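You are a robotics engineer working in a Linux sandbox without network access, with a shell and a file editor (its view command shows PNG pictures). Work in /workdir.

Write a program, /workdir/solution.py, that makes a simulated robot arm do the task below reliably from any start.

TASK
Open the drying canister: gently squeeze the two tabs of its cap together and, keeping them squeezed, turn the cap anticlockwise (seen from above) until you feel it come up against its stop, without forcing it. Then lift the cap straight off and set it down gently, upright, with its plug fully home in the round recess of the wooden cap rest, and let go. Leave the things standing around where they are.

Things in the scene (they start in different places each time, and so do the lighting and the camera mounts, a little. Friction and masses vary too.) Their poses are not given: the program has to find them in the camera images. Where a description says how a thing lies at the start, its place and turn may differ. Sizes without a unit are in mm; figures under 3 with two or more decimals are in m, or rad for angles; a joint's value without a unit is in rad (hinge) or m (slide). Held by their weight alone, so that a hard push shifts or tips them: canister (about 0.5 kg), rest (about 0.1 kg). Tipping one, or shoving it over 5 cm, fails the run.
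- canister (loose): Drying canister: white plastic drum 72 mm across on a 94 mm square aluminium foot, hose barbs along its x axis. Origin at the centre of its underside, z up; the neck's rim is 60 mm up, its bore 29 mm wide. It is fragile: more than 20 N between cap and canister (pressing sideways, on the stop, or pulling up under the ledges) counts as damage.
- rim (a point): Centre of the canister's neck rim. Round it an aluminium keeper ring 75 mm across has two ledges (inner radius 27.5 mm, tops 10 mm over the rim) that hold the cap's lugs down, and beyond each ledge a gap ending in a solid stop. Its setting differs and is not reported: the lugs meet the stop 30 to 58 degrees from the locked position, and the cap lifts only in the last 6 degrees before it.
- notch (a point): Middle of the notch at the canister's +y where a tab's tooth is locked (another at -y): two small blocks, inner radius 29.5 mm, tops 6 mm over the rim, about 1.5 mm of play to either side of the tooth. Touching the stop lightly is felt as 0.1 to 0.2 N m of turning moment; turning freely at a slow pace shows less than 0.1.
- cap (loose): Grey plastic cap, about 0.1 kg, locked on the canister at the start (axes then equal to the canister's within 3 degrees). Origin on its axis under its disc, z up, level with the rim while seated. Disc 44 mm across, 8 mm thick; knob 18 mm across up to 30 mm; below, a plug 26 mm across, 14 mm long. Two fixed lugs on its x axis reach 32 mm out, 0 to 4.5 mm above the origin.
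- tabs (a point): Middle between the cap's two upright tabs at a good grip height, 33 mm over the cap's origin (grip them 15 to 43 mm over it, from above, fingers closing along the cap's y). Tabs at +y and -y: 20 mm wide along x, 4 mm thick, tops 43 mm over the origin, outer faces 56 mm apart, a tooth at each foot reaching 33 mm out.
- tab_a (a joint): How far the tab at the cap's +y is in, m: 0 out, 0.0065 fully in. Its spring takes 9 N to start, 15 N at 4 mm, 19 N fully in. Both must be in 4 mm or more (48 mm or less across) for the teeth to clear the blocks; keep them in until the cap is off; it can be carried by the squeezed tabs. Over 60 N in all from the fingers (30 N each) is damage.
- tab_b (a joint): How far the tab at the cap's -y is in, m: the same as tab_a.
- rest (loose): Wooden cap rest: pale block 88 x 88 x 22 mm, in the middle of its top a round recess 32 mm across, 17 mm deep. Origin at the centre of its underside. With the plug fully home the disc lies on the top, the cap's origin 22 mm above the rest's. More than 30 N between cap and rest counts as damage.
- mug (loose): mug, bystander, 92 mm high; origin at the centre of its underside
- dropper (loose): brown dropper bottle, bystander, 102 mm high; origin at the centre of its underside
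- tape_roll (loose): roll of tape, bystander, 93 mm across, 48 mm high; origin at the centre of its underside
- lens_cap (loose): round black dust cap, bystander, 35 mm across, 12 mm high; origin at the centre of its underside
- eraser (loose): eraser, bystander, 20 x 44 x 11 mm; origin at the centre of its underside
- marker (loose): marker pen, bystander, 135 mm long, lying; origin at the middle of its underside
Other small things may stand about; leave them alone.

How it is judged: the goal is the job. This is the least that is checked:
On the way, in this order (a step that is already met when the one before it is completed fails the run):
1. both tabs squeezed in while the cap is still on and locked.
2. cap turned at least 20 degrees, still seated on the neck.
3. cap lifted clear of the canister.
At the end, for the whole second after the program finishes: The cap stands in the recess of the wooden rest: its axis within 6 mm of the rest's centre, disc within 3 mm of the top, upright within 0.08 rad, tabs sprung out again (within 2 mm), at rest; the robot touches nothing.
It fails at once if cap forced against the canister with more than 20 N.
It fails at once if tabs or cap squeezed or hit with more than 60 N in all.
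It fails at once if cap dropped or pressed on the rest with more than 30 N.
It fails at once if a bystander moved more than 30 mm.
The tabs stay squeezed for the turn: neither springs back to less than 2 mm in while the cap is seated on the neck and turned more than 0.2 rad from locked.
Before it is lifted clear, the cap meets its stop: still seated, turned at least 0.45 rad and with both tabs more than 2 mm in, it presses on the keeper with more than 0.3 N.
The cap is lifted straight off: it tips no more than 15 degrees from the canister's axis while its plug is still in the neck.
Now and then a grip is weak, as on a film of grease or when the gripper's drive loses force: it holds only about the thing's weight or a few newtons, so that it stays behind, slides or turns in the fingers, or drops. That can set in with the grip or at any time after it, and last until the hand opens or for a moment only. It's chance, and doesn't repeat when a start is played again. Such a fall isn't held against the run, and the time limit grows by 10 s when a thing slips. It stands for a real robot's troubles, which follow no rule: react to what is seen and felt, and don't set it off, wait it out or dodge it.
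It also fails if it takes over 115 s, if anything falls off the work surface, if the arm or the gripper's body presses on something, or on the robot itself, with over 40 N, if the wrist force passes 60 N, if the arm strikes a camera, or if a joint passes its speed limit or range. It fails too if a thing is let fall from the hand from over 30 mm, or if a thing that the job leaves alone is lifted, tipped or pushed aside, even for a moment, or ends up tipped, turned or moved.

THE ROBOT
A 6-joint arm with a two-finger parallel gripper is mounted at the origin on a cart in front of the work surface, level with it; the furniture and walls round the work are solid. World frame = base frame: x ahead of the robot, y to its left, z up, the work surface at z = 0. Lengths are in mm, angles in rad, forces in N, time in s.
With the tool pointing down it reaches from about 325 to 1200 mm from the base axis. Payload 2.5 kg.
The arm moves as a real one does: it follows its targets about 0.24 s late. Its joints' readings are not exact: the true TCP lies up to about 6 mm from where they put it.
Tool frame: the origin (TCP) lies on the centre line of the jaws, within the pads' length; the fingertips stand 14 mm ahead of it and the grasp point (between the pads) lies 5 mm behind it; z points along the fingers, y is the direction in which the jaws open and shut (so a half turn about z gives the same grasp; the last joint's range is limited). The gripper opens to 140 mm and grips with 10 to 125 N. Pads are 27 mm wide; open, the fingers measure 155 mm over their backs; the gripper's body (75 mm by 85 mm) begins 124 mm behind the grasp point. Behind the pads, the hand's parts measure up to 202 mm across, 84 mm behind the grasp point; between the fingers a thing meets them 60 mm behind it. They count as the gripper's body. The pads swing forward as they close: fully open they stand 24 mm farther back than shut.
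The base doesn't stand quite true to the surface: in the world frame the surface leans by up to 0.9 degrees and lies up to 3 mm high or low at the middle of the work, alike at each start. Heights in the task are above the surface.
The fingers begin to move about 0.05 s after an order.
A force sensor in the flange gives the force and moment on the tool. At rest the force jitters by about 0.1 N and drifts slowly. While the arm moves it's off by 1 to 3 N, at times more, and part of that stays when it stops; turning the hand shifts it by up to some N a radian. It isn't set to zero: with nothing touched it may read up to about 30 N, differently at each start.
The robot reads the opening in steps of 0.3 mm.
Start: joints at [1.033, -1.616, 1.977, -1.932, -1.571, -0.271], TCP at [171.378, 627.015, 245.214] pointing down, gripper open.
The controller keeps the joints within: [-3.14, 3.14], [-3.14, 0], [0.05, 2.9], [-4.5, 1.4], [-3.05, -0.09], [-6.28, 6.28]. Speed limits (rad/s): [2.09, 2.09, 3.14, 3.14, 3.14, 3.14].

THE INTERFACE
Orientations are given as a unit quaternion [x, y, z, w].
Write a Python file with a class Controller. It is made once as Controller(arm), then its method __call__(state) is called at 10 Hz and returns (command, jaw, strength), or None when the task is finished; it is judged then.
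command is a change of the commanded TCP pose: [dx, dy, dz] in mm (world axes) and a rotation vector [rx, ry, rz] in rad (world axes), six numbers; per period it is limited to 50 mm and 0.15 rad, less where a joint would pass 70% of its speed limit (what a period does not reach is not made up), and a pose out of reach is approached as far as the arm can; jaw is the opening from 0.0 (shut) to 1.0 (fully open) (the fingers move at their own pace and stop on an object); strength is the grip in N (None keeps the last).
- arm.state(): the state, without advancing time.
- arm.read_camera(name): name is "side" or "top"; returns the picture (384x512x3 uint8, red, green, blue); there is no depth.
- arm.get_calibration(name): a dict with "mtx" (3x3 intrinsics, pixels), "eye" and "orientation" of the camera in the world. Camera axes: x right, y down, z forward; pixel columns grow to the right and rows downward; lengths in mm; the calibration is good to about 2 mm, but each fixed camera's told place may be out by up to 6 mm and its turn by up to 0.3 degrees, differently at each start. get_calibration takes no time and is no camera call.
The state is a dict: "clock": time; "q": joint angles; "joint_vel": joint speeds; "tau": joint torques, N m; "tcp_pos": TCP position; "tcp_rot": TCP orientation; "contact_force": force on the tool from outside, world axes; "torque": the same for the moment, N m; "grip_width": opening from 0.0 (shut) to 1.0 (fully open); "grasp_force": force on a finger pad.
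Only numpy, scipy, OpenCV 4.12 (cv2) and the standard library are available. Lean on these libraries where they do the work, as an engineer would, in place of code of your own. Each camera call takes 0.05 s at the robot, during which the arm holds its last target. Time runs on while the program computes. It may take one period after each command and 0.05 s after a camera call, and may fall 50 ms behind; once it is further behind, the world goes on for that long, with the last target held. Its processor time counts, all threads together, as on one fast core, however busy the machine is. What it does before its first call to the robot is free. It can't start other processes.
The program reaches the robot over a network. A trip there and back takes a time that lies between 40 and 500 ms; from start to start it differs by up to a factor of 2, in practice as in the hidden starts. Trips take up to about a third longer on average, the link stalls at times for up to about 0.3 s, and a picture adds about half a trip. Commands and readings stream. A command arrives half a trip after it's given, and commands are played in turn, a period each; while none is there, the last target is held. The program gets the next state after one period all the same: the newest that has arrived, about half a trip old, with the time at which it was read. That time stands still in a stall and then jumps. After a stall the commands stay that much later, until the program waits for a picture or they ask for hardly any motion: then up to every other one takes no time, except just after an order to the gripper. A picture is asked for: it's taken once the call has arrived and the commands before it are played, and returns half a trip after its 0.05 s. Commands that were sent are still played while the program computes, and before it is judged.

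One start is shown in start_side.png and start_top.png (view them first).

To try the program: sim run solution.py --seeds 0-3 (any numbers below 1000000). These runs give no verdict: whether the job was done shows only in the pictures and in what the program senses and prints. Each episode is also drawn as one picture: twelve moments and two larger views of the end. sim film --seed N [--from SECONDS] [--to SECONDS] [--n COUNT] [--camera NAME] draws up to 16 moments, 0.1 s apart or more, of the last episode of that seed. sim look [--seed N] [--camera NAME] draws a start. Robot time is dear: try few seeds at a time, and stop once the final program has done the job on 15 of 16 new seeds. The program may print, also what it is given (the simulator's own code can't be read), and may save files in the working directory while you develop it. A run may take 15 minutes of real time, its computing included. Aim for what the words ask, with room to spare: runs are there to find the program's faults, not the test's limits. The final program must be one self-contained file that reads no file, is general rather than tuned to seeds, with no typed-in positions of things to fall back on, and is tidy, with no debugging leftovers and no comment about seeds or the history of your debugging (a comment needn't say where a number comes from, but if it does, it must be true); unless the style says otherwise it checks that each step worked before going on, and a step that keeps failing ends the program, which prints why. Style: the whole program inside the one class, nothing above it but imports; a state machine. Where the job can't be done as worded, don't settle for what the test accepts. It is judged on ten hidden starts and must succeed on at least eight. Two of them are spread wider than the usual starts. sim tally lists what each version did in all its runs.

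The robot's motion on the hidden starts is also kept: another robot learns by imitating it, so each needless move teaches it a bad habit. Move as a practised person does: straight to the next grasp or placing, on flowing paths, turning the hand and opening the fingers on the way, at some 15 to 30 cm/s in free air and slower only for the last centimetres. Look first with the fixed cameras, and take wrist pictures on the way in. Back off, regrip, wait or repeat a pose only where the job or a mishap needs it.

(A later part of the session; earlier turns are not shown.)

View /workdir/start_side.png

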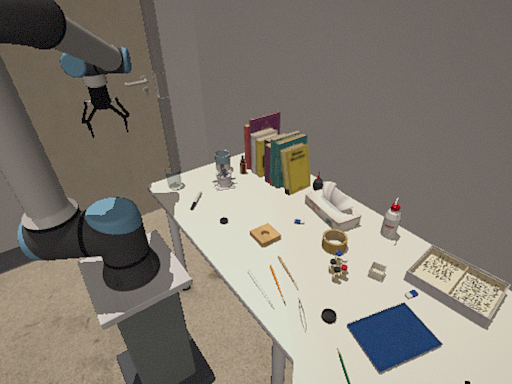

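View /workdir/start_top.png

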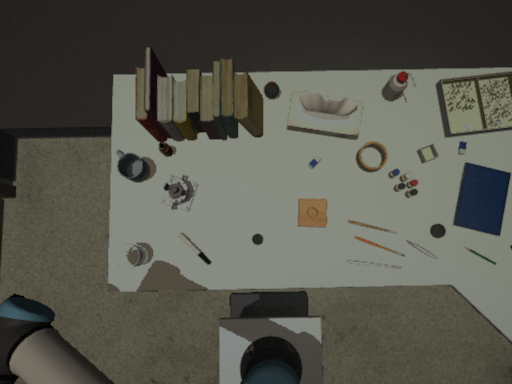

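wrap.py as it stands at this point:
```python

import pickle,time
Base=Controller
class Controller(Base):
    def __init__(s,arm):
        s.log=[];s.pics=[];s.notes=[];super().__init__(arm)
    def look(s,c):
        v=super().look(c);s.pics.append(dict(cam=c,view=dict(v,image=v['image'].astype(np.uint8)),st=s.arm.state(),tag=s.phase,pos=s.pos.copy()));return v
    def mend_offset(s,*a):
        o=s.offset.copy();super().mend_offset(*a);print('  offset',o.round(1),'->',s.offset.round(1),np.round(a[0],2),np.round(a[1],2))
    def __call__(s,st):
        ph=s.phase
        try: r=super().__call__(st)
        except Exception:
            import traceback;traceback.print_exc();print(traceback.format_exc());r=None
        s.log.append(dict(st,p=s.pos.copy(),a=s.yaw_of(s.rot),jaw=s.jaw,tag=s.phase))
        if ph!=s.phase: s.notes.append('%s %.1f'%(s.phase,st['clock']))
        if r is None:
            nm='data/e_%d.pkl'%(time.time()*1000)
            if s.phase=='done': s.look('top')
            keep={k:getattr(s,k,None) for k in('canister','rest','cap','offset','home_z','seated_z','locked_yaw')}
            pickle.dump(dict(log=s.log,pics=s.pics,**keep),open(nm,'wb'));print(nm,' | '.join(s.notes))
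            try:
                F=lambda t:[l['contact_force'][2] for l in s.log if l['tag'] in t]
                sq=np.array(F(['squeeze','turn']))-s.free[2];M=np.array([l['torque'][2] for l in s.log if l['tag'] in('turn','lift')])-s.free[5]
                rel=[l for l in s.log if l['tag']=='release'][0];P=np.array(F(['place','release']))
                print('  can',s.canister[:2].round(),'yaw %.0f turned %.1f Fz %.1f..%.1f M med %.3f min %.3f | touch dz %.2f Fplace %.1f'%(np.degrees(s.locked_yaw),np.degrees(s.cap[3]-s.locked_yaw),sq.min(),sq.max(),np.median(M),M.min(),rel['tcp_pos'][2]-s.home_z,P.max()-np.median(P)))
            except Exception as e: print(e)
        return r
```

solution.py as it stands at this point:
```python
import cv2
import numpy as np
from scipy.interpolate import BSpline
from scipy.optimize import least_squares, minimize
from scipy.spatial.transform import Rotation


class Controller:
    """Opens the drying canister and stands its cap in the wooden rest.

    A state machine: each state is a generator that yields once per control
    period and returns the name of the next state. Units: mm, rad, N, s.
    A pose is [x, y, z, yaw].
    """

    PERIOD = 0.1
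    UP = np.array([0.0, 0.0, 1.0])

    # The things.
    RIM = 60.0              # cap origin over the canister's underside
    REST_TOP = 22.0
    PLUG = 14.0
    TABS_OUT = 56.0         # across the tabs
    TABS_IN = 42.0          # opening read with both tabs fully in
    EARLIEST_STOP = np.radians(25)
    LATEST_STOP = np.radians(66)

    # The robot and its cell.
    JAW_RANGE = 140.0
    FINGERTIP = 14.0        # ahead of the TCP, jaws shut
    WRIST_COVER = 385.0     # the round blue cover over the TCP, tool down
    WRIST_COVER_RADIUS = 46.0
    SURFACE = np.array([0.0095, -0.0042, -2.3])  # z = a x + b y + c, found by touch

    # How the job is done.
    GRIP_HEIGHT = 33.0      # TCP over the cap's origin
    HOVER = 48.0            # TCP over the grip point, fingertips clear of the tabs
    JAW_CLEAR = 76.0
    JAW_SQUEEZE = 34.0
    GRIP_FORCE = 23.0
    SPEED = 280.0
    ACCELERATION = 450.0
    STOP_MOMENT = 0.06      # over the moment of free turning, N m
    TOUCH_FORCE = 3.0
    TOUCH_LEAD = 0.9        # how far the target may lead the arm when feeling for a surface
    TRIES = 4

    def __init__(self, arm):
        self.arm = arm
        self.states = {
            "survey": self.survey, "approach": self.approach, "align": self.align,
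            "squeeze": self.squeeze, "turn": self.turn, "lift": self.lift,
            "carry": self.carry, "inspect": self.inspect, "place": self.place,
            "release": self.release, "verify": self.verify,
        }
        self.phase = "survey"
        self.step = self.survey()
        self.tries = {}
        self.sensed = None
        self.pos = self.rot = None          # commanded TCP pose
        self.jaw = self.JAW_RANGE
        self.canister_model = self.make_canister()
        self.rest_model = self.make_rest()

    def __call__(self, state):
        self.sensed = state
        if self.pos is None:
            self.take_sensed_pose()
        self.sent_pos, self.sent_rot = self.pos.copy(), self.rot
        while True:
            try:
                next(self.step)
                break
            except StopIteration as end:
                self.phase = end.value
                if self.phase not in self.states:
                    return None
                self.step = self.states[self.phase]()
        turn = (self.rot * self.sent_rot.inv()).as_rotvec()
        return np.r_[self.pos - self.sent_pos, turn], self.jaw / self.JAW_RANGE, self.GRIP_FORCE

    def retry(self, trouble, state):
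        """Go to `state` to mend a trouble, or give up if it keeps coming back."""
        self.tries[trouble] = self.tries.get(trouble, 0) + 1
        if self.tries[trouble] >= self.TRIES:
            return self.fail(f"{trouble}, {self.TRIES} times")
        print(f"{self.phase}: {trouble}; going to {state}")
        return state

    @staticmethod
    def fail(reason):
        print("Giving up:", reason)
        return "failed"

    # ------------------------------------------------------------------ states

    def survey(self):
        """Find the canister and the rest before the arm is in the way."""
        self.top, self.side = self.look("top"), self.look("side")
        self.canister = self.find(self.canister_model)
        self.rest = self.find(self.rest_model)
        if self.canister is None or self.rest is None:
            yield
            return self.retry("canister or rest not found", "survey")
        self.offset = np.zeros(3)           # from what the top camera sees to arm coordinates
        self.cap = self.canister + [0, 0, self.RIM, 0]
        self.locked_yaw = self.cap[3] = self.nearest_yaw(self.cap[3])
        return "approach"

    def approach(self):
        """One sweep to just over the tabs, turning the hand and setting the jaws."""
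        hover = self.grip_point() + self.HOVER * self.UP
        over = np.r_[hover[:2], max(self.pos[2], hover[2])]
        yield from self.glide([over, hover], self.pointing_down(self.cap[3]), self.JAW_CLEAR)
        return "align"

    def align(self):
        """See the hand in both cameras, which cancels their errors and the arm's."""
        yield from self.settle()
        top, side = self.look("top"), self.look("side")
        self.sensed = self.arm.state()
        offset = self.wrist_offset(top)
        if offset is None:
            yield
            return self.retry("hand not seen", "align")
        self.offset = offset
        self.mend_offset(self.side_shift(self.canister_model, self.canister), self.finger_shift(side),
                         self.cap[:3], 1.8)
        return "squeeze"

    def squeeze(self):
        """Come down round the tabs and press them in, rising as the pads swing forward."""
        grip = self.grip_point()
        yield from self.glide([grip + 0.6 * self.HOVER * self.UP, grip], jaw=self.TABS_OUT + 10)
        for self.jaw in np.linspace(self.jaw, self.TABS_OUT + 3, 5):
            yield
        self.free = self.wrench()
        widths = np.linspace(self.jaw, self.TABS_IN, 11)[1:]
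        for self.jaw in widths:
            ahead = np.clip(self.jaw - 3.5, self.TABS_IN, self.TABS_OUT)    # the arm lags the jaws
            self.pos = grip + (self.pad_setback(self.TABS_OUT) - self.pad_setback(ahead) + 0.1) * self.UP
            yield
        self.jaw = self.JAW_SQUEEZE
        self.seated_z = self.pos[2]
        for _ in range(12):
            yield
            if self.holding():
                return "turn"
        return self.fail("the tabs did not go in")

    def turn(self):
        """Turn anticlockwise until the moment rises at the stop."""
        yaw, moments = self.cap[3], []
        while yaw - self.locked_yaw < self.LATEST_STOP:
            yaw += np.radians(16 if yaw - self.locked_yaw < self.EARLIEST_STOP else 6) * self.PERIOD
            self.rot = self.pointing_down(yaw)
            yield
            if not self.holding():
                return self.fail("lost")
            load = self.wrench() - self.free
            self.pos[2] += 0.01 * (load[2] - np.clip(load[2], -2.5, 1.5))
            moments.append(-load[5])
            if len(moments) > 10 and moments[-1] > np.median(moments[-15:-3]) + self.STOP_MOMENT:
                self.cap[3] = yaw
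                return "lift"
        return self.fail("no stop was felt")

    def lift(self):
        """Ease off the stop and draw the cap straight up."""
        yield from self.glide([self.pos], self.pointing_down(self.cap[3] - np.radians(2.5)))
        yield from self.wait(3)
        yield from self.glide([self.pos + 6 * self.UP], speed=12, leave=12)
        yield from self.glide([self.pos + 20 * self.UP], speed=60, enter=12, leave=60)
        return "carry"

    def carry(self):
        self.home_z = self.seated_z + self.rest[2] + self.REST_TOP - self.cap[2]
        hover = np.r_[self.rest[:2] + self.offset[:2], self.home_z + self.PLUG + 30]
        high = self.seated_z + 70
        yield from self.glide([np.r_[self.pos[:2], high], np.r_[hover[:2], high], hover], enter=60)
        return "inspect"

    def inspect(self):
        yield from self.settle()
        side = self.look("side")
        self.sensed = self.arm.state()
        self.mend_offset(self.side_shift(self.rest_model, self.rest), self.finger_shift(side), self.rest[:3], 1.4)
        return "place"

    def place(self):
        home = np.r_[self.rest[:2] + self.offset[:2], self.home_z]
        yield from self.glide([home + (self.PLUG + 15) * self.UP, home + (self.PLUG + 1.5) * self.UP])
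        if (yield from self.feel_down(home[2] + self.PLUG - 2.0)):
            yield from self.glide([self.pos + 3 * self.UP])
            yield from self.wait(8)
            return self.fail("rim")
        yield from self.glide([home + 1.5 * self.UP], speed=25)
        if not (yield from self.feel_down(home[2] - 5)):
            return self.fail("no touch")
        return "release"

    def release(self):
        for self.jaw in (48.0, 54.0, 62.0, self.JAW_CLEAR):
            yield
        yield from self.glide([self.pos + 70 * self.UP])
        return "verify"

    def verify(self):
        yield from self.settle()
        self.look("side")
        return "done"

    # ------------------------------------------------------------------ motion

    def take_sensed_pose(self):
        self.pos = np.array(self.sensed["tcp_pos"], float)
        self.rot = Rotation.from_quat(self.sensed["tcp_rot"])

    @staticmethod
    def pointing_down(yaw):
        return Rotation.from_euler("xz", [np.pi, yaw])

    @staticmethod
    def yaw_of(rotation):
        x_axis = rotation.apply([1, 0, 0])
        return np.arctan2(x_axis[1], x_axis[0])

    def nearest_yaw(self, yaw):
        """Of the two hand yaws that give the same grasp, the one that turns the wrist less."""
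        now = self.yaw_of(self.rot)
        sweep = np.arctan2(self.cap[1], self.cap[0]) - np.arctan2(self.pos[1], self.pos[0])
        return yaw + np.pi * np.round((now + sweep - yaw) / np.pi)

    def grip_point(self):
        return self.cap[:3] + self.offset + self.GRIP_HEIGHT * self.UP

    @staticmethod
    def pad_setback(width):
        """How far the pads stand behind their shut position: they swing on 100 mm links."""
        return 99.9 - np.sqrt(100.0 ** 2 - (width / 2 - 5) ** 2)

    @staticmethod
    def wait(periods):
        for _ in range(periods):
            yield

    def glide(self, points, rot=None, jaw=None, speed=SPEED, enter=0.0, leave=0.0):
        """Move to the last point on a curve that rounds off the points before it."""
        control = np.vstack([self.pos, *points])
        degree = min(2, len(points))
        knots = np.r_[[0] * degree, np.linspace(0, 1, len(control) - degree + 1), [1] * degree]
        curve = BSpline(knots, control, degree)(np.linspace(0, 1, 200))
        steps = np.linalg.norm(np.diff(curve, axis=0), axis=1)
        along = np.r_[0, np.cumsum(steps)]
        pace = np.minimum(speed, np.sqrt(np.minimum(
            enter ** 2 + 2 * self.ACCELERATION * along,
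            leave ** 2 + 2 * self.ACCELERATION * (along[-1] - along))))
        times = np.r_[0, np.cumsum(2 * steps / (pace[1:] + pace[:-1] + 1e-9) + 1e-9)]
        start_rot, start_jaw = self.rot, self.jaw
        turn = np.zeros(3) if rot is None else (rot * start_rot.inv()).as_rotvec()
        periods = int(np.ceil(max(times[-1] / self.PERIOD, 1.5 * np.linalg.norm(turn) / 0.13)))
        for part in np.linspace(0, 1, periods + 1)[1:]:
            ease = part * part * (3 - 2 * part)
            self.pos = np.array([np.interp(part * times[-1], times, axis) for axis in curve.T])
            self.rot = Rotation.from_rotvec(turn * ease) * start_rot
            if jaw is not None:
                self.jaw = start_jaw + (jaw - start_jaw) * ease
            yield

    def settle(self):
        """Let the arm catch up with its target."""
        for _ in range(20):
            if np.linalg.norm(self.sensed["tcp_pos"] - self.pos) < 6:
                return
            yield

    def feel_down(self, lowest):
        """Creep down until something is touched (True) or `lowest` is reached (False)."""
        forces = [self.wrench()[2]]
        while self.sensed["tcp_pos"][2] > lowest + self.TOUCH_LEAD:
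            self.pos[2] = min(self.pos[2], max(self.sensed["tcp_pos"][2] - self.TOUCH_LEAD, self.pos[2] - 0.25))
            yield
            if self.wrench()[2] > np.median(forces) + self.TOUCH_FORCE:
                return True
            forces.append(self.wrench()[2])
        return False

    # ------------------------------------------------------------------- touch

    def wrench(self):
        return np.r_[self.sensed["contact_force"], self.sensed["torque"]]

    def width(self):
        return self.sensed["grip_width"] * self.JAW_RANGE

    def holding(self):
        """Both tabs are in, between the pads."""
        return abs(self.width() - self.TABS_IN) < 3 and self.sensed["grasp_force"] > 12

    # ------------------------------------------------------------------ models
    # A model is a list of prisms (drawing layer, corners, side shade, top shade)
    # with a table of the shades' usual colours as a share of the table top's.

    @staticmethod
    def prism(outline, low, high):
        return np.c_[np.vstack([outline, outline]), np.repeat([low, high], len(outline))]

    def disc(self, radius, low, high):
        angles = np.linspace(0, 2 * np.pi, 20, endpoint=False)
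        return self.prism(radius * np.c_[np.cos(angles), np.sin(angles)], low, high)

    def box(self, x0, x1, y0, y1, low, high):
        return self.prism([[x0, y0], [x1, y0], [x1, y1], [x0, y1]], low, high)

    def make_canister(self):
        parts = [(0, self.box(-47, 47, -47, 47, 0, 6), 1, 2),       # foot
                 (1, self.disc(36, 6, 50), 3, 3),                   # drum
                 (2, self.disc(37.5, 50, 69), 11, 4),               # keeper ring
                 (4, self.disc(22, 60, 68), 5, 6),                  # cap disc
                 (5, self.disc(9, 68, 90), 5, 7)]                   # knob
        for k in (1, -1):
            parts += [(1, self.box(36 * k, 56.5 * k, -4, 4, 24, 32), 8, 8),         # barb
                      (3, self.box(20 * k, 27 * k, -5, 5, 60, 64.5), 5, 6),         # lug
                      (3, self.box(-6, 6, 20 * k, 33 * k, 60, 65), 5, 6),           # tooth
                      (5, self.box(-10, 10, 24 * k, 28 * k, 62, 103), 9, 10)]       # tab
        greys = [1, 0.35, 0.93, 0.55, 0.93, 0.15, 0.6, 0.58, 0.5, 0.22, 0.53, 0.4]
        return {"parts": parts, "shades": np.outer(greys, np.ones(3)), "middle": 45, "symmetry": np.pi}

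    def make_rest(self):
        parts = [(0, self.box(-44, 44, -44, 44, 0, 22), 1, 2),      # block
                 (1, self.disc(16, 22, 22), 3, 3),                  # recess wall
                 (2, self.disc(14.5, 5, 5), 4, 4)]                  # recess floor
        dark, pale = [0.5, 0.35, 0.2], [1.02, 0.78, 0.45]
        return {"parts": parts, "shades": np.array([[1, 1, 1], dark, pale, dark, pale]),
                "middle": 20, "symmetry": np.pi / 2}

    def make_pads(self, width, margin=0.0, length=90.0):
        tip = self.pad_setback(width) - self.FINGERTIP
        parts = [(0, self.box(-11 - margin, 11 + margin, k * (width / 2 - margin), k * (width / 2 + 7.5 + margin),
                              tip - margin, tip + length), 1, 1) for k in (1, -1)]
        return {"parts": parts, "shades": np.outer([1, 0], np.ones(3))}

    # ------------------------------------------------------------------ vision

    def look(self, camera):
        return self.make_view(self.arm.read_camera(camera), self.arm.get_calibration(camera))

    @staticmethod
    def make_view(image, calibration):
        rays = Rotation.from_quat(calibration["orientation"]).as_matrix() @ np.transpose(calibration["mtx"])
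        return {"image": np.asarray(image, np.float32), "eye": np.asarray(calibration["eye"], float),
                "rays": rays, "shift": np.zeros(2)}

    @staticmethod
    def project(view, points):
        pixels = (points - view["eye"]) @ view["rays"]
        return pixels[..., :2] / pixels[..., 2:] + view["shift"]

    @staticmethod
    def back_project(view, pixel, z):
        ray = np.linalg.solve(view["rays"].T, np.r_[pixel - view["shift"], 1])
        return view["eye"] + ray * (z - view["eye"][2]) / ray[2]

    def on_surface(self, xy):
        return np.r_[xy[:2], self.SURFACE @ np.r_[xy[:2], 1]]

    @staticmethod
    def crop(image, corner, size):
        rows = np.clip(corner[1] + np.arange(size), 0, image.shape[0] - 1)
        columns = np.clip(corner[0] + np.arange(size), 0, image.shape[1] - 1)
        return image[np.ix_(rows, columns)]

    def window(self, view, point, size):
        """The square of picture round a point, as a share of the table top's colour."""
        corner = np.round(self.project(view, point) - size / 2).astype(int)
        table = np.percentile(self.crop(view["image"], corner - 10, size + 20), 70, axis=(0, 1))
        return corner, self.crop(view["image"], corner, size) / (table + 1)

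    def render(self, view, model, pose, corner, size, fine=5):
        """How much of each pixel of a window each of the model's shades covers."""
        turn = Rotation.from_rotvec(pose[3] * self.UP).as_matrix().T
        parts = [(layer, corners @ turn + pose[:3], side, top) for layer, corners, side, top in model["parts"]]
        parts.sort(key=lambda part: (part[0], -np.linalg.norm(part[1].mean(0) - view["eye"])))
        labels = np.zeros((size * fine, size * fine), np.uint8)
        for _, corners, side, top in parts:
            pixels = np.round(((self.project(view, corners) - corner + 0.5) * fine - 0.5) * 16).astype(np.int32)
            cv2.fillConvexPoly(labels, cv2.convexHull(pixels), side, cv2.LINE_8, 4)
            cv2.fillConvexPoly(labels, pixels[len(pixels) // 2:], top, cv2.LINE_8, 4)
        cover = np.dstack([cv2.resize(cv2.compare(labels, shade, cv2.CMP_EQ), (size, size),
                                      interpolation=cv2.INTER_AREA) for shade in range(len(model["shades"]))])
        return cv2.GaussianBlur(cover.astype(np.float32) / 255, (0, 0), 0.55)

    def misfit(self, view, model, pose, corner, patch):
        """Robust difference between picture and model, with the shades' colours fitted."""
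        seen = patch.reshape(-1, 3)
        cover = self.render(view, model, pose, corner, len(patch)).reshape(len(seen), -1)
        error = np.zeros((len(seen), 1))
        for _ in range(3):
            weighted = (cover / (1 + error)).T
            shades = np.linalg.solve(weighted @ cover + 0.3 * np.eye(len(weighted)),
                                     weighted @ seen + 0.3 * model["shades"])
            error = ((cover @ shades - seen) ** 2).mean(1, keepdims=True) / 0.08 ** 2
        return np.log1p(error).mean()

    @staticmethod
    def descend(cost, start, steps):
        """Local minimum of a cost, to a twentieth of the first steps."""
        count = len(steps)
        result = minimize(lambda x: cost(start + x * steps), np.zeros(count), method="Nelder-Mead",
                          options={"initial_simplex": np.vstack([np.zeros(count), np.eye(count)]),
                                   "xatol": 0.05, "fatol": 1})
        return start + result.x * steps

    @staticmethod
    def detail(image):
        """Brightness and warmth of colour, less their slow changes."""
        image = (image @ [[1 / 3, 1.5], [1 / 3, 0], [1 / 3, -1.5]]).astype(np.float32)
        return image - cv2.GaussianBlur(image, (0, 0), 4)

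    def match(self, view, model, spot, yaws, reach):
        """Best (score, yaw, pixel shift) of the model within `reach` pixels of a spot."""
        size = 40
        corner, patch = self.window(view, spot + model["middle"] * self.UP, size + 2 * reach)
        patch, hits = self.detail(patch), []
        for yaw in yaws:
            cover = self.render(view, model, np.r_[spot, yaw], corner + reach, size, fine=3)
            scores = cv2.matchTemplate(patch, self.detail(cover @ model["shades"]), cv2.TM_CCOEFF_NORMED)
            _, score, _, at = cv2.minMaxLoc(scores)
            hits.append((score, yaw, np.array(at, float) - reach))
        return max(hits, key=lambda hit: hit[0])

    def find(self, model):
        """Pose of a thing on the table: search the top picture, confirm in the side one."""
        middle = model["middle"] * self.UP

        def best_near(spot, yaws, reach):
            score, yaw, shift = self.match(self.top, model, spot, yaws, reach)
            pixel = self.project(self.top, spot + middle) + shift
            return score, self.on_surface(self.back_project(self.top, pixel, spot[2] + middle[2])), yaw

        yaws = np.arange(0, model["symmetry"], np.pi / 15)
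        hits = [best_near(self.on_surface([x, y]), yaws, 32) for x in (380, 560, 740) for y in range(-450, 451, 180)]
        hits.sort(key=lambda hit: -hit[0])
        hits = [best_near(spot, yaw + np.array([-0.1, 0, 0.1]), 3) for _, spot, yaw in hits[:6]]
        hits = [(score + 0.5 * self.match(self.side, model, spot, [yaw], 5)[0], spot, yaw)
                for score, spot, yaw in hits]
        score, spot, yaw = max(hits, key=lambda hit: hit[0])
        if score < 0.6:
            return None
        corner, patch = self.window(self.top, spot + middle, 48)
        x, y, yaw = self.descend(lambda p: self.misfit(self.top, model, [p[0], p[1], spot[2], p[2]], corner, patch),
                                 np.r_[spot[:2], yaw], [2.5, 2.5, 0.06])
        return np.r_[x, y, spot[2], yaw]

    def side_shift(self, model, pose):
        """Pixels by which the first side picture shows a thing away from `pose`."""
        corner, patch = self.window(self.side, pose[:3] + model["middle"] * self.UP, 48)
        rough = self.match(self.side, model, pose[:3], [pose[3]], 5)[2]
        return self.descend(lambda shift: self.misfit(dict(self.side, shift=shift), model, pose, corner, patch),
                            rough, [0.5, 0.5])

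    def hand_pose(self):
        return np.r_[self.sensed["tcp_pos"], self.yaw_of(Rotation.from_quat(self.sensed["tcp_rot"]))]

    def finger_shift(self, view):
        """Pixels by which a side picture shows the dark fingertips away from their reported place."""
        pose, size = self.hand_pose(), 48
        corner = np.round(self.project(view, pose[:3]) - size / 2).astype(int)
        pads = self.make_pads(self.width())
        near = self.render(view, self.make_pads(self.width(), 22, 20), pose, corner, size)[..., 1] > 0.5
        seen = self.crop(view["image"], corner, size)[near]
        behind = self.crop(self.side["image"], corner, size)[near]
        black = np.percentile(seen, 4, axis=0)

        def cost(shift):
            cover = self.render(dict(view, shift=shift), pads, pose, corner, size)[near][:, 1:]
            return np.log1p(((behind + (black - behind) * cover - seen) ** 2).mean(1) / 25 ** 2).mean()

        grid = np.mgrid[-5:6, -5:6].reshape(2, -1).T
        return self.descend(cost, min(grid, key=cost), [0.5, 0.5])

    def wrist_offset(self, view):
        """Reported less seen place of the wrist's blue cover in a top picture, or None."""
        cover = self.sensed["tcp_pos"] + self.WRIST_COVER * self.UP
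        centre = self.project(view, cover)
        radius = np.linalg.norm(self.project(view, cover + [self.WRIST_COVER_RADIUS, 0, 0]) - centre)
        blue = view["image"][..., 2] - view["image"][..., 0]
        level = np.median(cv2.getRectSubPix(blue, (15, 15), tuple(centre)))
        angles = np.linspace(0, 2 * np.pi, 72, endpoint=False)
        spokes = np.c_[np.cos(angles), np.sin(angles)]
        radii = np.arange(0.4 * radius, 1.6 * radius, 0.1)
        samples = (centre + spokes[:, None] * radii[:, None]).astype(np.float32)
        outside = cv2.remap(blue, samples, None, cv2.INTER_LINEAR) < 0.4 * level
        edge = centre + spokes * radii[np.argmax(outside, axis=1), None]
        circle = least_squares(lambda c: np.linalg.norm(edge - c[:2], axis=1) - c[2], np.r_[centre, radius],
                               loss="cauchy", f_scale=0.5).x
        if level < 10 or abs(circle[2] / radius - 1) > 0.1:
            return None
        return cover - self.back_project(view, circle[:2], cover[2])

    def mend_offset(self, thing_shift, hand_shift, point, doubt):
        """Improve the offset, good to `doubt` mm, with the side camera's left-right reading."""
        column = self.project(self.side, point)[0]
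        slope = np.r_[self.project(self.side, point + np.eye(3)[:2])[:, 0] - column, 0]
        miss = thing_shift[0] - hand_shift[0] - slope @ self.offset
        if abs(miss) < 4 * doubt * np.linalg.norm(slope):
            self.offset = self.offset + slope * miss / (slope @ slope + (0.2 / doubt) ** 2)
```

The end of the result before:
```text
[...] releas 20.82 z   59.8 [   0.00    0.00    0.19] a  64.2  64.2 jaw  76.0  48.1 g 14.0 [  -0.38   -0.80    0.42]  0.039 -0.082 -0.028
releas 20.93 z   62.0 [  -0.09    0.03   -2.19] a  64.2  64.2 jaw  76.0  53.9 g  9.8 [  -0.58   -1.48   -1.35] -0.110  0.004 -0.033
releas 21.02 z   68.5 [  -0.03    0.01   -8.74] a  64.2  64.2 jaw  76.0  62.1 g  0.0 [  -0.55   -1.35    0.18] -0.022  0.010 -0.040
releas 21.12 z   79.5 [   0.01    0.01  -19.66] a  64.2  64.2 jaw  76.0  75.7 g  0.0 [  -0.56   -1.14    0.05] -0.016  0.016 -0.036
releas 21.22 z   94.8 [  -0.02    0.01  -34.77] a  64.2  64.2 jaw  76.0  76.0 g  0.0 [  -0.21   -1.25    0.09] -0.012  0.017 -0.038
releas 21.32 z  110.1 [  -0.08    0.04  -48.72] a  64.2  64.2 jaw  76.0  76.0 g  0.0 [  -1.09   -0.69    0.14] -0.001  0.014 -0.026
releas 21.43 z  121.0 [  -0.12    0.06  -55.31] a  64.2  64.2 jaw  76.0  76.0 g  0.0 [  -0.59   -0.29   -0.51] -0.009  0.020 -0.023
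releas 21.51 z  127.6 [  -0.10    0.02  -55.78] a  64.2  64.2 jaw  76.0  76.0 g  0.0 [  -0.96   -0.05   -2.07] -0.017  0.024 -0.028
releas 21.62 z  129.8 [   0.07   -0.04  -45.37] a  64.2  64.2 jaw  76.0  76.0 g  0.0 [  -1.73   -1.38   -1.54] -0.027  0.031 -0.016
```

```bash
cd /workdir; cat > pt.py <<'E'
import sys,pickle,glob,numpy as np,cv2
from scipy.spatial.transform import Rotation as R
fs=sorted(glob.glob('data/e_*'))[-int(sys.argv[1]):];out=[]
for f in fs:
    d=pickle.load(open(f,'rb'));L=d['log'];im=np.full((300,620,3),255,np.uint8)
    S=[l for l in L if l['tag']=='squeeze'];T=[l for l in L if l['tag'] in('turn','lift')]
    if not T: continue
    b=[l for l in S if l['jaw']>58][-1];w0=np.r_[b['contact_force'],b['torque']]
    a=np.degrees(np.unwrap([np.arctan2(*R.from_quat(l['tcp_rot']).as_matrix()[1::-1,0]) for l in T]));a-=a[0]
    W=np.array([np.r_[l['contact_force'],l['torque']]-w0 for l in T])
    for y in range(0,300,50):cv2.line(im,(0,y),(620,y),(0,0,0) if y==200 else (210,210,210))
    for x in range(0,620,90):cv2.line(im,(x,0),(x,300),(210,210,210))
    for v,c in((-W[:,5]*1000,(0,0,255)),(W[:,2]*10,(0,150,0)),(W[:,3]*100,(255,0,0)),(W[:,4]*100,(255,150,0))):
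        cv2.polylines(im,[np.c_[a*9,200-v].astype(np.int32)],False,c,2 if c[2] else 1,cv2.LINE_AA)
    cv2.putText(im,f[-10:]+' 10deg; red .05Nm, grn 5N, blue .5Nm',(5,290),0,.5,(0,0,0));out.append(im)
while len(out)%3:out.append(out[0]*0)
cv2.imwrite('z.png',np.vstack([np.hstack(out[i:i+3]) for i in range(0,len(out),3)]))
E
python3 pt.py 3
```

View /workdir/z.png

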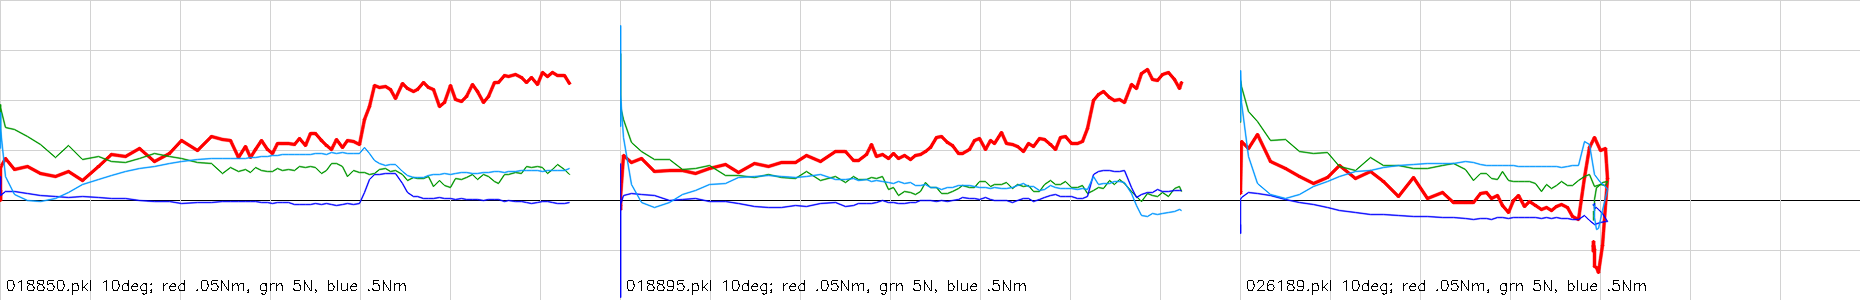

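```bash
cd /workdir; cat > cal2.py <<'E'
import pickle,glob,numpy as np,cv2
from solution import Controller
np.set_printoptions(suppress=True,precision=1,linewidth=200)
O=pickle.load(open('cal.pkl','rb'));O[3]['true'][1]=O[3]['p'][1]-11.11
E=[]
for j,f in enumerate(sorted(glob.glob('data/p_*'))):
    d=pickle.load(open(f,'rb'));c=Controller(None);V=lambda i,n:c.make_view(d['pics'][i][n],d['cal'][n])
    c.top,c.side=V(0,'top'),V(0,'side');can,rest=c.find(c.canister_model),c.find(c.rest_model)
    tc,tr=(O[2*j]['true']-can[:3])[:2],(O[2*j+1]['true']-rest[:3])[:2]
    c.sensed=d['pics'][1]['st'];w1=c.wrist_offset(V(1,'top'));c.offset=w1.copy();c.mend_offset(c.side_shift(c.canister_model,can),c.finger_shift(V(1,'side')),can[:3]+[0,0,60],1.8);o1=c.offset.copy()
    c.sensed=d['pics'][2]['st'];w2=c.wrist_offset(V(2,'top'));a=c.side_shift(c.rest_model,rest),c.finger_shift(V(2,'side')),rest[:3]
    row=[tc-w1[:2],tc-o1[:2],tr-o1[:2]]
    for o in(o1,o1+w2-w1,w2):
        c.offset=o.copy();c.mend_offset(*a,1.4);row.append(tr-c.offset[:2])
    E.append(row);print(*row)
E=np.array(E);print(*E.mean(0));print(*E.std(0))
d=pickle.load(open(sorted(glob.glob('data/e_*'))[-1],'rb'));out=[]
for p in d['pics'][-3:]:
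    u=c.project(p['view'],d['rest'][:3]+[0,0,50]).astype(int);out.append(cv2.resize(c.crop(p['view']['image'],u-32,64)[...,::-1],None,fx=8,fy=8,interpolation=cv2.INTER_CUBIC))
cv2.imwrite('z.png',np.hstack(out))
E
OMP_NUM_THREADS=1 python3 cal2.py
```

View /workdir/z.png

```text
[-0.6 -0.1] [-1.1  0.2] [-2.9 -1.2] [-2.7 -1.5] [-2.2 -0.9] [-2.1 -0.9]
[-2.3  0. ] [-3.3  0.7] [ 0.2 -3.9] [-0.1 -3.7] [ 1.5 -1.5] [ 1.8 -1.6]
[-0.3 -0.8] [-0.7 -0.5] [-1.3 -3. ] [-1.8 -2.6] [-0.5 -0.6] [-0.4 -0.6]
[-3.6 -1.3] [-2.2 -2.1] [-4.8 -3. ] [-3.6 -3.8] [-2.2 -2.3] [-2.6 -2.2]
[-1.5 -0.2] [-1.5 -0.2] [-1.1 -1.7] [-1.6 -1.3] [-0.8 -0.5] [-0.8 -0.5]
[1.9 0.5] [0.7 1.1] [-0.1 -1.4] [-0.4 -1.2] [1.5 1.5] [1.9 1.5]
[-1.8 -2.9] [-2.5 -2.4] [-4.2 -3.9] [-3.5 -4.3] [-2.5 -2.5] [-2.3 -2.6]
[-1.2 -0.7] [-1.5 -0.5] [-2.  -2.6] [-2.  -2.6] [-0.8 -1. ] [-0.6 -1. ]
[1.6 1. ] [1.2 1.2] [1.8 1. ] [1.3 1.2] [1.6 1.2] [1.7 1.2]
```

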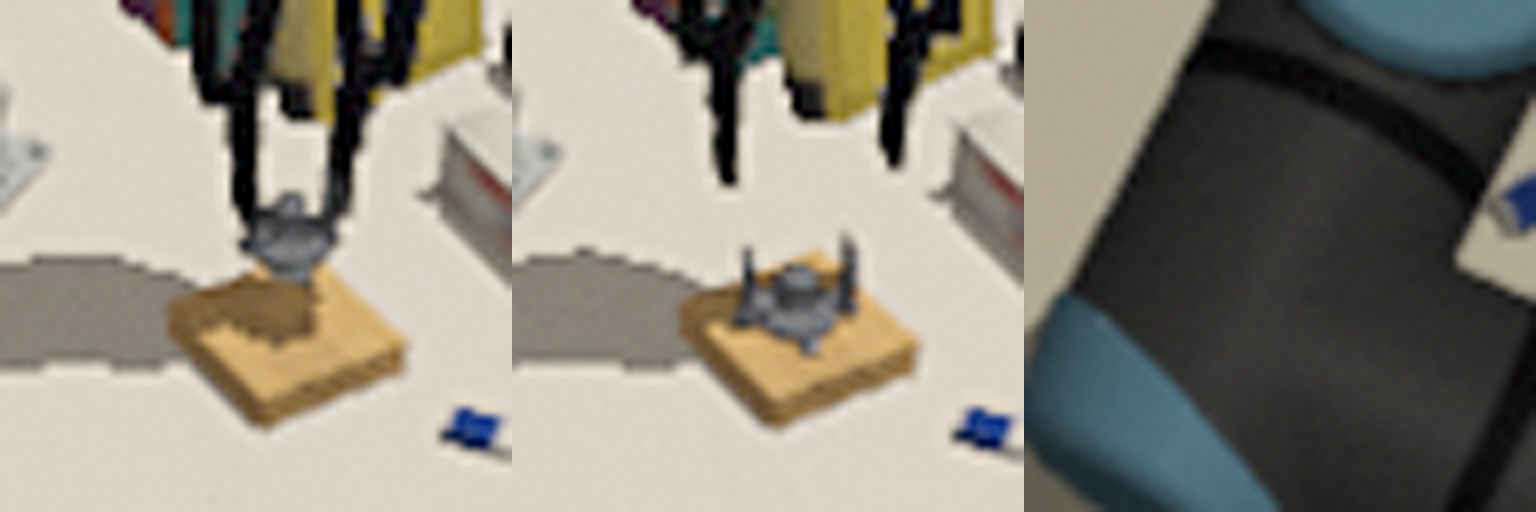

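```bash
cd /workdir; python3 - <<'E'
s=open('solution.py').read()
a=s.index("    def survey(self)"); b=s.index("    # ------------------------------------------------------------------ motion")
s=s[:a]+'''    def survey(self):
        """Find the canister and the rest before the arm is in the way."""
        self.top, self.side = self.look("top"), self.look("side")
        self.canister = self.find(self.canister_model)
        self.rest = self.find(self.rest_model)
        if self.canister is None or self.rest is None:
            yield
            return self.retry("canister or rest not found", "survey")
        self.cap_pos = self.canister[:3] + self.RIM * self.UP
        self.cap_yaw = self.locked_yaw = self.nearest_yaw(self.canister[3])
        return "approach"

    def approach(self):
        """One sweep to just over the tabs, turning the hand and setting the jaws."""
        hover = self.grip_point() + self.HOVER * self.UP
        over = np.r_[hover[:2], max(self.pos[2], hover[2])]
        yield from self.glide([over, hover], self.pointing_down(self.cap_yaw), self.JAW_CLEAR)
        return "align"

    def align(self):
        """See the hand in both cameras, which cancels their errors and the arm's."""
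        if (yield from self.sight_hand(self.canister_model, self.canister)) is None:
            return self.retry("hand not seen", "align")
        return "squeeze"

    def squeeze(self):
        """Come down round the tabs and press them in, rising as the pads swing forward."""
        grip, aimed = self.grip_point(), self.offset.copy()
        across = self.rot.apply([0, 1, 0])
        yield from self.glide([grip + 0.6 * self.HOVER * self.UP, grip], jaw=self.TABS_OUT + 12)
        idle = []
        for self.jaw in np.linspace(self.jaw, self.TABS_OUT + 5, 6)[1:]:
            yield
            idle.append(self.wrench())
        self.free = np.mean(idle[-2:], axis=0)
        rise = self.pad_setback(self.TABS_OUT) - self.pad_setback(self.TABS_IN)
        touched, before = False, self.width()
        for _ in range(30):
            self.jaw = self.jaw - 1.7 if self.jaw > self.TABS_IN else self.JAW_SQUEEZE
            ahead = np.clip(self.jaw - 3, self.TABS_IN, self.TABS_OUT)      # the arm lags the jaws
            self.pos = grip + 1.4 * (self.pad_setback(self.TABS_OUT) - self.pad_setback(ahead)) * self.UP
            yield
            push = np.cross(self.UP, (self.wrench() - self.free)[3:]) @ across
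            if not touched and (abs(push) > 0.05 or self.width() < self.TABS_OUT):
                touched = True                  # the first pad to touch tells how far off centre the cap is
                aside = np.sign(push) * max(0.0, ((self.width() + before) / 2 - self.TABS_OUT) / 2)
                self.observe_offset(across, across @ aimed + aside, 0.7)
            before = self.width()
            if self.holding():
                along = self.rot.apply([1, 0, 0])
                self.cap_in_hand = np.array([along @ (self.offset - aimed), 0, 0])
                return "turn"
        return self.retry("the tabs did not go in", "regrip")

    def turn(self):
        """Turn anticlockwise, bearing down lightly, until the moment steps up at the stop."""
        moments = []
        while self.cap_yaw - self.locked_yaw < self.LATEST_STOP:
            near_stop = self.cap_yaw - self.locked_yaw > self.EARLIEST_STOP
            self.cap_yaw += np.radians(6 if near_stop else 16) * self.PERIOD
            self.rot = self.pointing_down(self.cap_yaw)
            yield
            if not self.holding():
                self.cap_yaw += np.radians(0)
                return self.retry("the grip gave way", "regrip")
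            load = self.wrench() - self.free
            self.pos[2] += 0.012 * (load[2] - np.clip(load[2], 2.5, 5.0))
            moments.append(-load[5])
            if near_stop and len(moments) > 7:
                self.stop_moment = np.median(moments[-11:-3]) + self.STOP_STEP
                if min(moments[-2:]) > self.stop_moment:
                    return "lift"
        return self.fail("no stop was felt")

    def lift(self):
        """Ease off the stop and draw the cap straight up."""
        self.seated_z = self.pos[2] + 0.3
        self.rot = self.pointing_down(self.cap_yaw - np.radians(3))
        yield from self.wait(4)
        yield from self.glide([self.pos + 6 * self.UP], speed=12, leave=12)
        yield from self.glide([self.pos + 20 * self.UP], speed=60, enter=12, leave=60)
        return "carry"

    def carry(self):
        self.home_z = self.seated_z + self.rest[2] + self.REST_TOP - self.cap_pos[2]
        hover = self.home() + (self.PLUG + 30) * self.UP
        high = self.seated_z + 70
        yield from self.glide([np.r_[self.pos[:2], high], np.r_[hover[:2], high], hover], enter=60)
        return "inspect"

    def inspect(self):
        side = yield from self.sight_hand(self.rest_model, self.rest)
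        if not self.holding():
            return self.fail("lost")
        if side is None:
            return self.retry("hand not seen", "inspect")
        return "place"

    def place(self):
        home = self.home()
        yield from self.glide([home + (self.PLUG + 15) * self.UP, home + (self.PLUG + 1.5) * self.UP])
        if (yield from self.feel_down(home[2] + self.PLUG - 2.0)):
            yield from self.glide([self.pos + 3 * self.UP])
            yield from self.wait(8)
            return self.fail("rim")
        yield from self.glide([home + 1.5 * self.UP], speed=25)
        if not (yield from self.feel_down(home[2] - 5)):
            return self.fail("no touch")
        return "release"

    def release(self):
        for self.jaw in (48.0, 54.0, 62.0, self.JAW_CLEAR):
            yield
        yield from self.glide([self.pos + 70 * self.UP])
        return "verify"

    def verify(self):
        yield from self.settle()
        self.look("side")
        return "done"

    # ------------------------------------------------------- camera to arm offset

    def sight_hand(self, model, pose):
        """Bring the offset up to date beside a thing. Returns the side view, or None on failure."""
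        yield from self.settle()
        top, side = self.look("top"), self.look("side")
        self.sensed = self.arm.state()
        wrist = self.wrist_offset(top)
        if wrist is None:
            yield
            return None
        self.offset = self.offset + wrist - self.wrist
        self.wrist = wrist
        self.doubt = self.doubt + 0.8 ** 2 * np.diag([1, 1, 0])
        side["shift"] = self.finger_shift(side)
        columns = self.project(self.side, pose[:3] + np.array([[0, 0, 0], [1, 0, 0], [0, 1, 0]]))[:, 0]
        self.observe_offset(np.r_[columns[1:] - columns[0], 0],
                            self.side_shift(model, pose)[0] - side["shift"][0], 0.2)
        return side

    def observe_offset(self, direction, value, noise):
        """Kalman update by a reading of `direction @ offset`; wild readings are left out."""
        miss = value - direction @ self.offset
        variance = direction @ self.doubt @ direction + noise ** 2
        if miss ** 2 < 16 * variance:
            gain = self.doubt @ direction / variance
            self.offset = self.offset + gain * miss
            self.doubt = self.doubt - np.outer(gain, gain) * variance

'''+s[b:]
s=s[:s.index("\n    def mend_offset")]
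s=s.replace("self.cap[1], self.cap[0]","self.cap_pos[1], self.cap_pos[0]").replace("return self.cap[:3] + self.offset + self.GRIP_HEIGHT * self.UP\n","""return self.cap_pos + self.offset + self.GRIP_HEIGHT * self.UP

    def home(self):
        \"\"\"Where the TCP is when the held cap is home in the rest.\"\"\"
        return np.r_[(self.rest[:3] + self.offset - self.rot.apply(self.cap_in_hand))[:2], self.home_z]
""")
s=s.replace("STOP_MOMENT = 0.06      # over","STOP_STEP = 0.025       # over").replace("385.0","381.0")
s=s.replace("        self.canister_model = self.make_canister()","""        self.offset = np.zeros(3)           # from places seen by the top camera to arm coordinates
        self.doubt = np.diag([1.5, 1.0, 0.0]) ** 2      # its covariance once the wrist is seen
        self.wrist = np.zeros(3)            # the offset last measured at the wrist
        self.canister_model = self.make_canister()""")
open('solution.py','w').write(s)
w=open('wrap.py').read()
a=w.index("    def mend_offset");b=w.index("    def __call__")
w=w[:a]+'''    def observe_offset(s,*a):
        o=s.offset.copy();super().observe_offset(*a);s.notes.append('(%s miss %.1f)'%(s.offset[:2].round(1),(a[1]-a[0]@o)/np.linalg.norm(a[0])))
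'''+w[b:]
w=w.replace("s.cap[3]","s.cap_yaw").replace("'cap',","'cap_pos','cap_yaw','cap_in_hand',").replace("            if s.phase=='done': s.look('top')\n","")
w=w.replace("Fplace %.1f'","Fplace %.1f lat %.2f'").replace("P.max()-np.median(P))","P.max()-np.median(P),max(np.linalg.norm(l['torque']-PL[3]['torque']) for l in PL[3:-4]))").replace("rel=[l","PL=[l for l in s.log if l['tag']=='place'];rel=[l")
open('wrap.py','w').write(w)
E
cat > r.sh <<'E'
cat solution.py wrap.py $2 > dev.py; sim run dev.py --seeds $1 | grep -v 'printed:\|drawn' | sed 's/(forces smoothed.*limit)//'
E
sh r.sh 0,2,4-9; python3 pt.py 8
```

View /workdir/z.png

```text
seed 0: ran (28.35 s, 1.11 s of it while the program computed)
  peaks : {'wrist_N': 9.32, 'joint_speed': 0.24}
    data/e_1799223273679.pkl approach 0.0 | align 4.5 | ([-1.1 -4.5] miss 1.6) | squeeze 4.9 | ([-0.7 -4. ] miss -0.8) | turn 8.1 | lift 14.5 | carry 15.9 | inspect 17.6 | ([-0.2 -3.7] miss 1.2) | place 18.0 | release 24.8 | verify 26.0 | done 26.5
      can [569. 196.] yaw -34 turned 54.4 Fz -0.8..8.3 M med -0.065 min -0.138 | touch dz -0.69 Fplace 10.1 lat 0.05
seed 2: ran (25.76 s, 1.19 s of it while the program computed)
  peaks : {'wrist_N': 7.15, 'joint_speed': 0.28}
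    data/e_1799223267573.pkl approach 0.0 | align 4.5 | ([-1.7 -5.3] miss 0.6) | squeeze 4.9 | ([-1.8 -5.5] miss 0.4) | turn 8.0 | lift 12.6 | carry 14.0 | inspect 15.7 | ([-2.7 -5.4] miss 3.5) | place 16.1 | release 22.4 | verify 23.6 | done 24.0
      can [499. 113.] yaw -29 turned 43.6 Fz -0.5..4.7 M med -0.057 min -0.132 | touch dz -0.51 Fplace 7.4 lat 0.02
seed 4: ran (27.09 s, 1.12 s of it while the program computed)
  peaks : {'wrist_N': 7.98, 'joint_speed': 0.26}
    data/e_1799223270688.pkl approach 0.0 | align 4.8 | ([ 9.4 -4.5] miss 1.7) | squeeze 5.4 | ([ 9.2 -4.7] miss 0.4) | turn 8.9 | lift 13.7 | carry 15.1 | inspect 16.8 | ([ 9.7 -7.2] miss 2.2) | place 17.3 | release 23.8 | verify 24.9 | done 25.3
      can [599.  74.] yaw -29 turned 44.8 Fz -0.8..5.3 M med -0.075 min -0.146 | touch dz -0.80 Fplace 8.7 lat 0.07
seed 5: ran (27.88 s, 1.18 s of it while the program computed)
  peaks : {'wrist_N': 8.68, 'joint_speed': 0.24}
    data/e_1799223273195.pkl approach 0.0 | align 4.3 | ([ 3.8 -2. ] miss 0.3) | squeeze 4.8 | ([ 3.6 -2.4] miss 0.6) | turn 8.2 | lift 13.1 | carry 14.5 | inspect 16.9 | ([ 4.5 -5.6] miss 3.9) | place 17.4 | release 24.5 | verify 25.7 | done 26.1
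      can [549. 261.] yaw -17 turned 45.4 Fz -0.7..5.1 M med 0.341 min -0.006 | touch dz -1.33 Fplace 7.6 lat 0.15
seed 6: ran (24.34 s, 1.23 s of it while the program computed)
  peaks : {'wrist_N': 9.59, 'joint_speed': 0.24}
    data/e_1799223309408.pkl approach 0.0 | align 4.4 | ([ 1.1 -2.8] miss -3.1) | squeeze 4.8 | ([ 1.9 -1.2] miss -2.1) | turn 7.9 | lift 10.7 | carry 12.1 | inspect 13.8 | ([ 1.4 -1.2] miss 3.9) | place 14.3 | release 21.0 | verify 22.2 | done 22.6
      can [563. 226.] yaw -11 turned 32.8 Fz -0.3..4.2 M med 0.047 min -0.026 | touch dz -0.97 Fplace 10.4 lat 0.08
seed 7: ran (26.74 s, 1.08 s of it while the program computed)
  peaks : {'wrist_N': 10.86, 'joint_speed': 0.29}
    data/e_1799223313315.pkl approach 0.0 | align 4.7 | ([ 2.4 -3. ] miss -0.9) | squeeze 5.2 | ([ 2.3 -3.2] miss 0.4) | turn 8.6 | lift 12.7 | carry 14.1 | inspect 15.7 | ([ 0.7 -2.9] miss 0.6) | place 16.2 | release 23.3 | verify 24.5 | done 24.9
      can [537.  85.] yaw -20 turned 40.6 Fz -1.0..4.9 M med 0.003 min -0.042 | touch dz -0.67 Fplace 11.3 lat 0.03
seed 8: ran (25.46 s, 1.21 s of it while the program computed)
  peaks : {'wrist_N': 9.71, 'joint_speed': 0.27}
    data/e_1799223319183.pkl approach 0.0 | align 4.2 | ([ 3.5 -1.7] miss 0.6) | squeeze 4.8 | ([ 3.6 -1.3] miss -0.4) | turn 8.2 | lift 11.6 | carry 13.0 | inspect 14.8 | ([ 3.5 -1.1] miss 2.2) | place 15.2 | release 22.1 | verify 23.3 | done 23.7
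      can [516. 268.] yaw 15 turned 36.4 Fz -0.6..4.4 M med 0.007 min -0.032 | touch dz -1.03 Fplace 10.7 lat 0.03
seed 9: stopped at 12.73 s: the force at the wrist passed 60 N (12.73 s, 1.18 s of it while the program computed)
  peaks : {'wrist_N': 62.72, 'joint_speed': 0.3}
8 run
```

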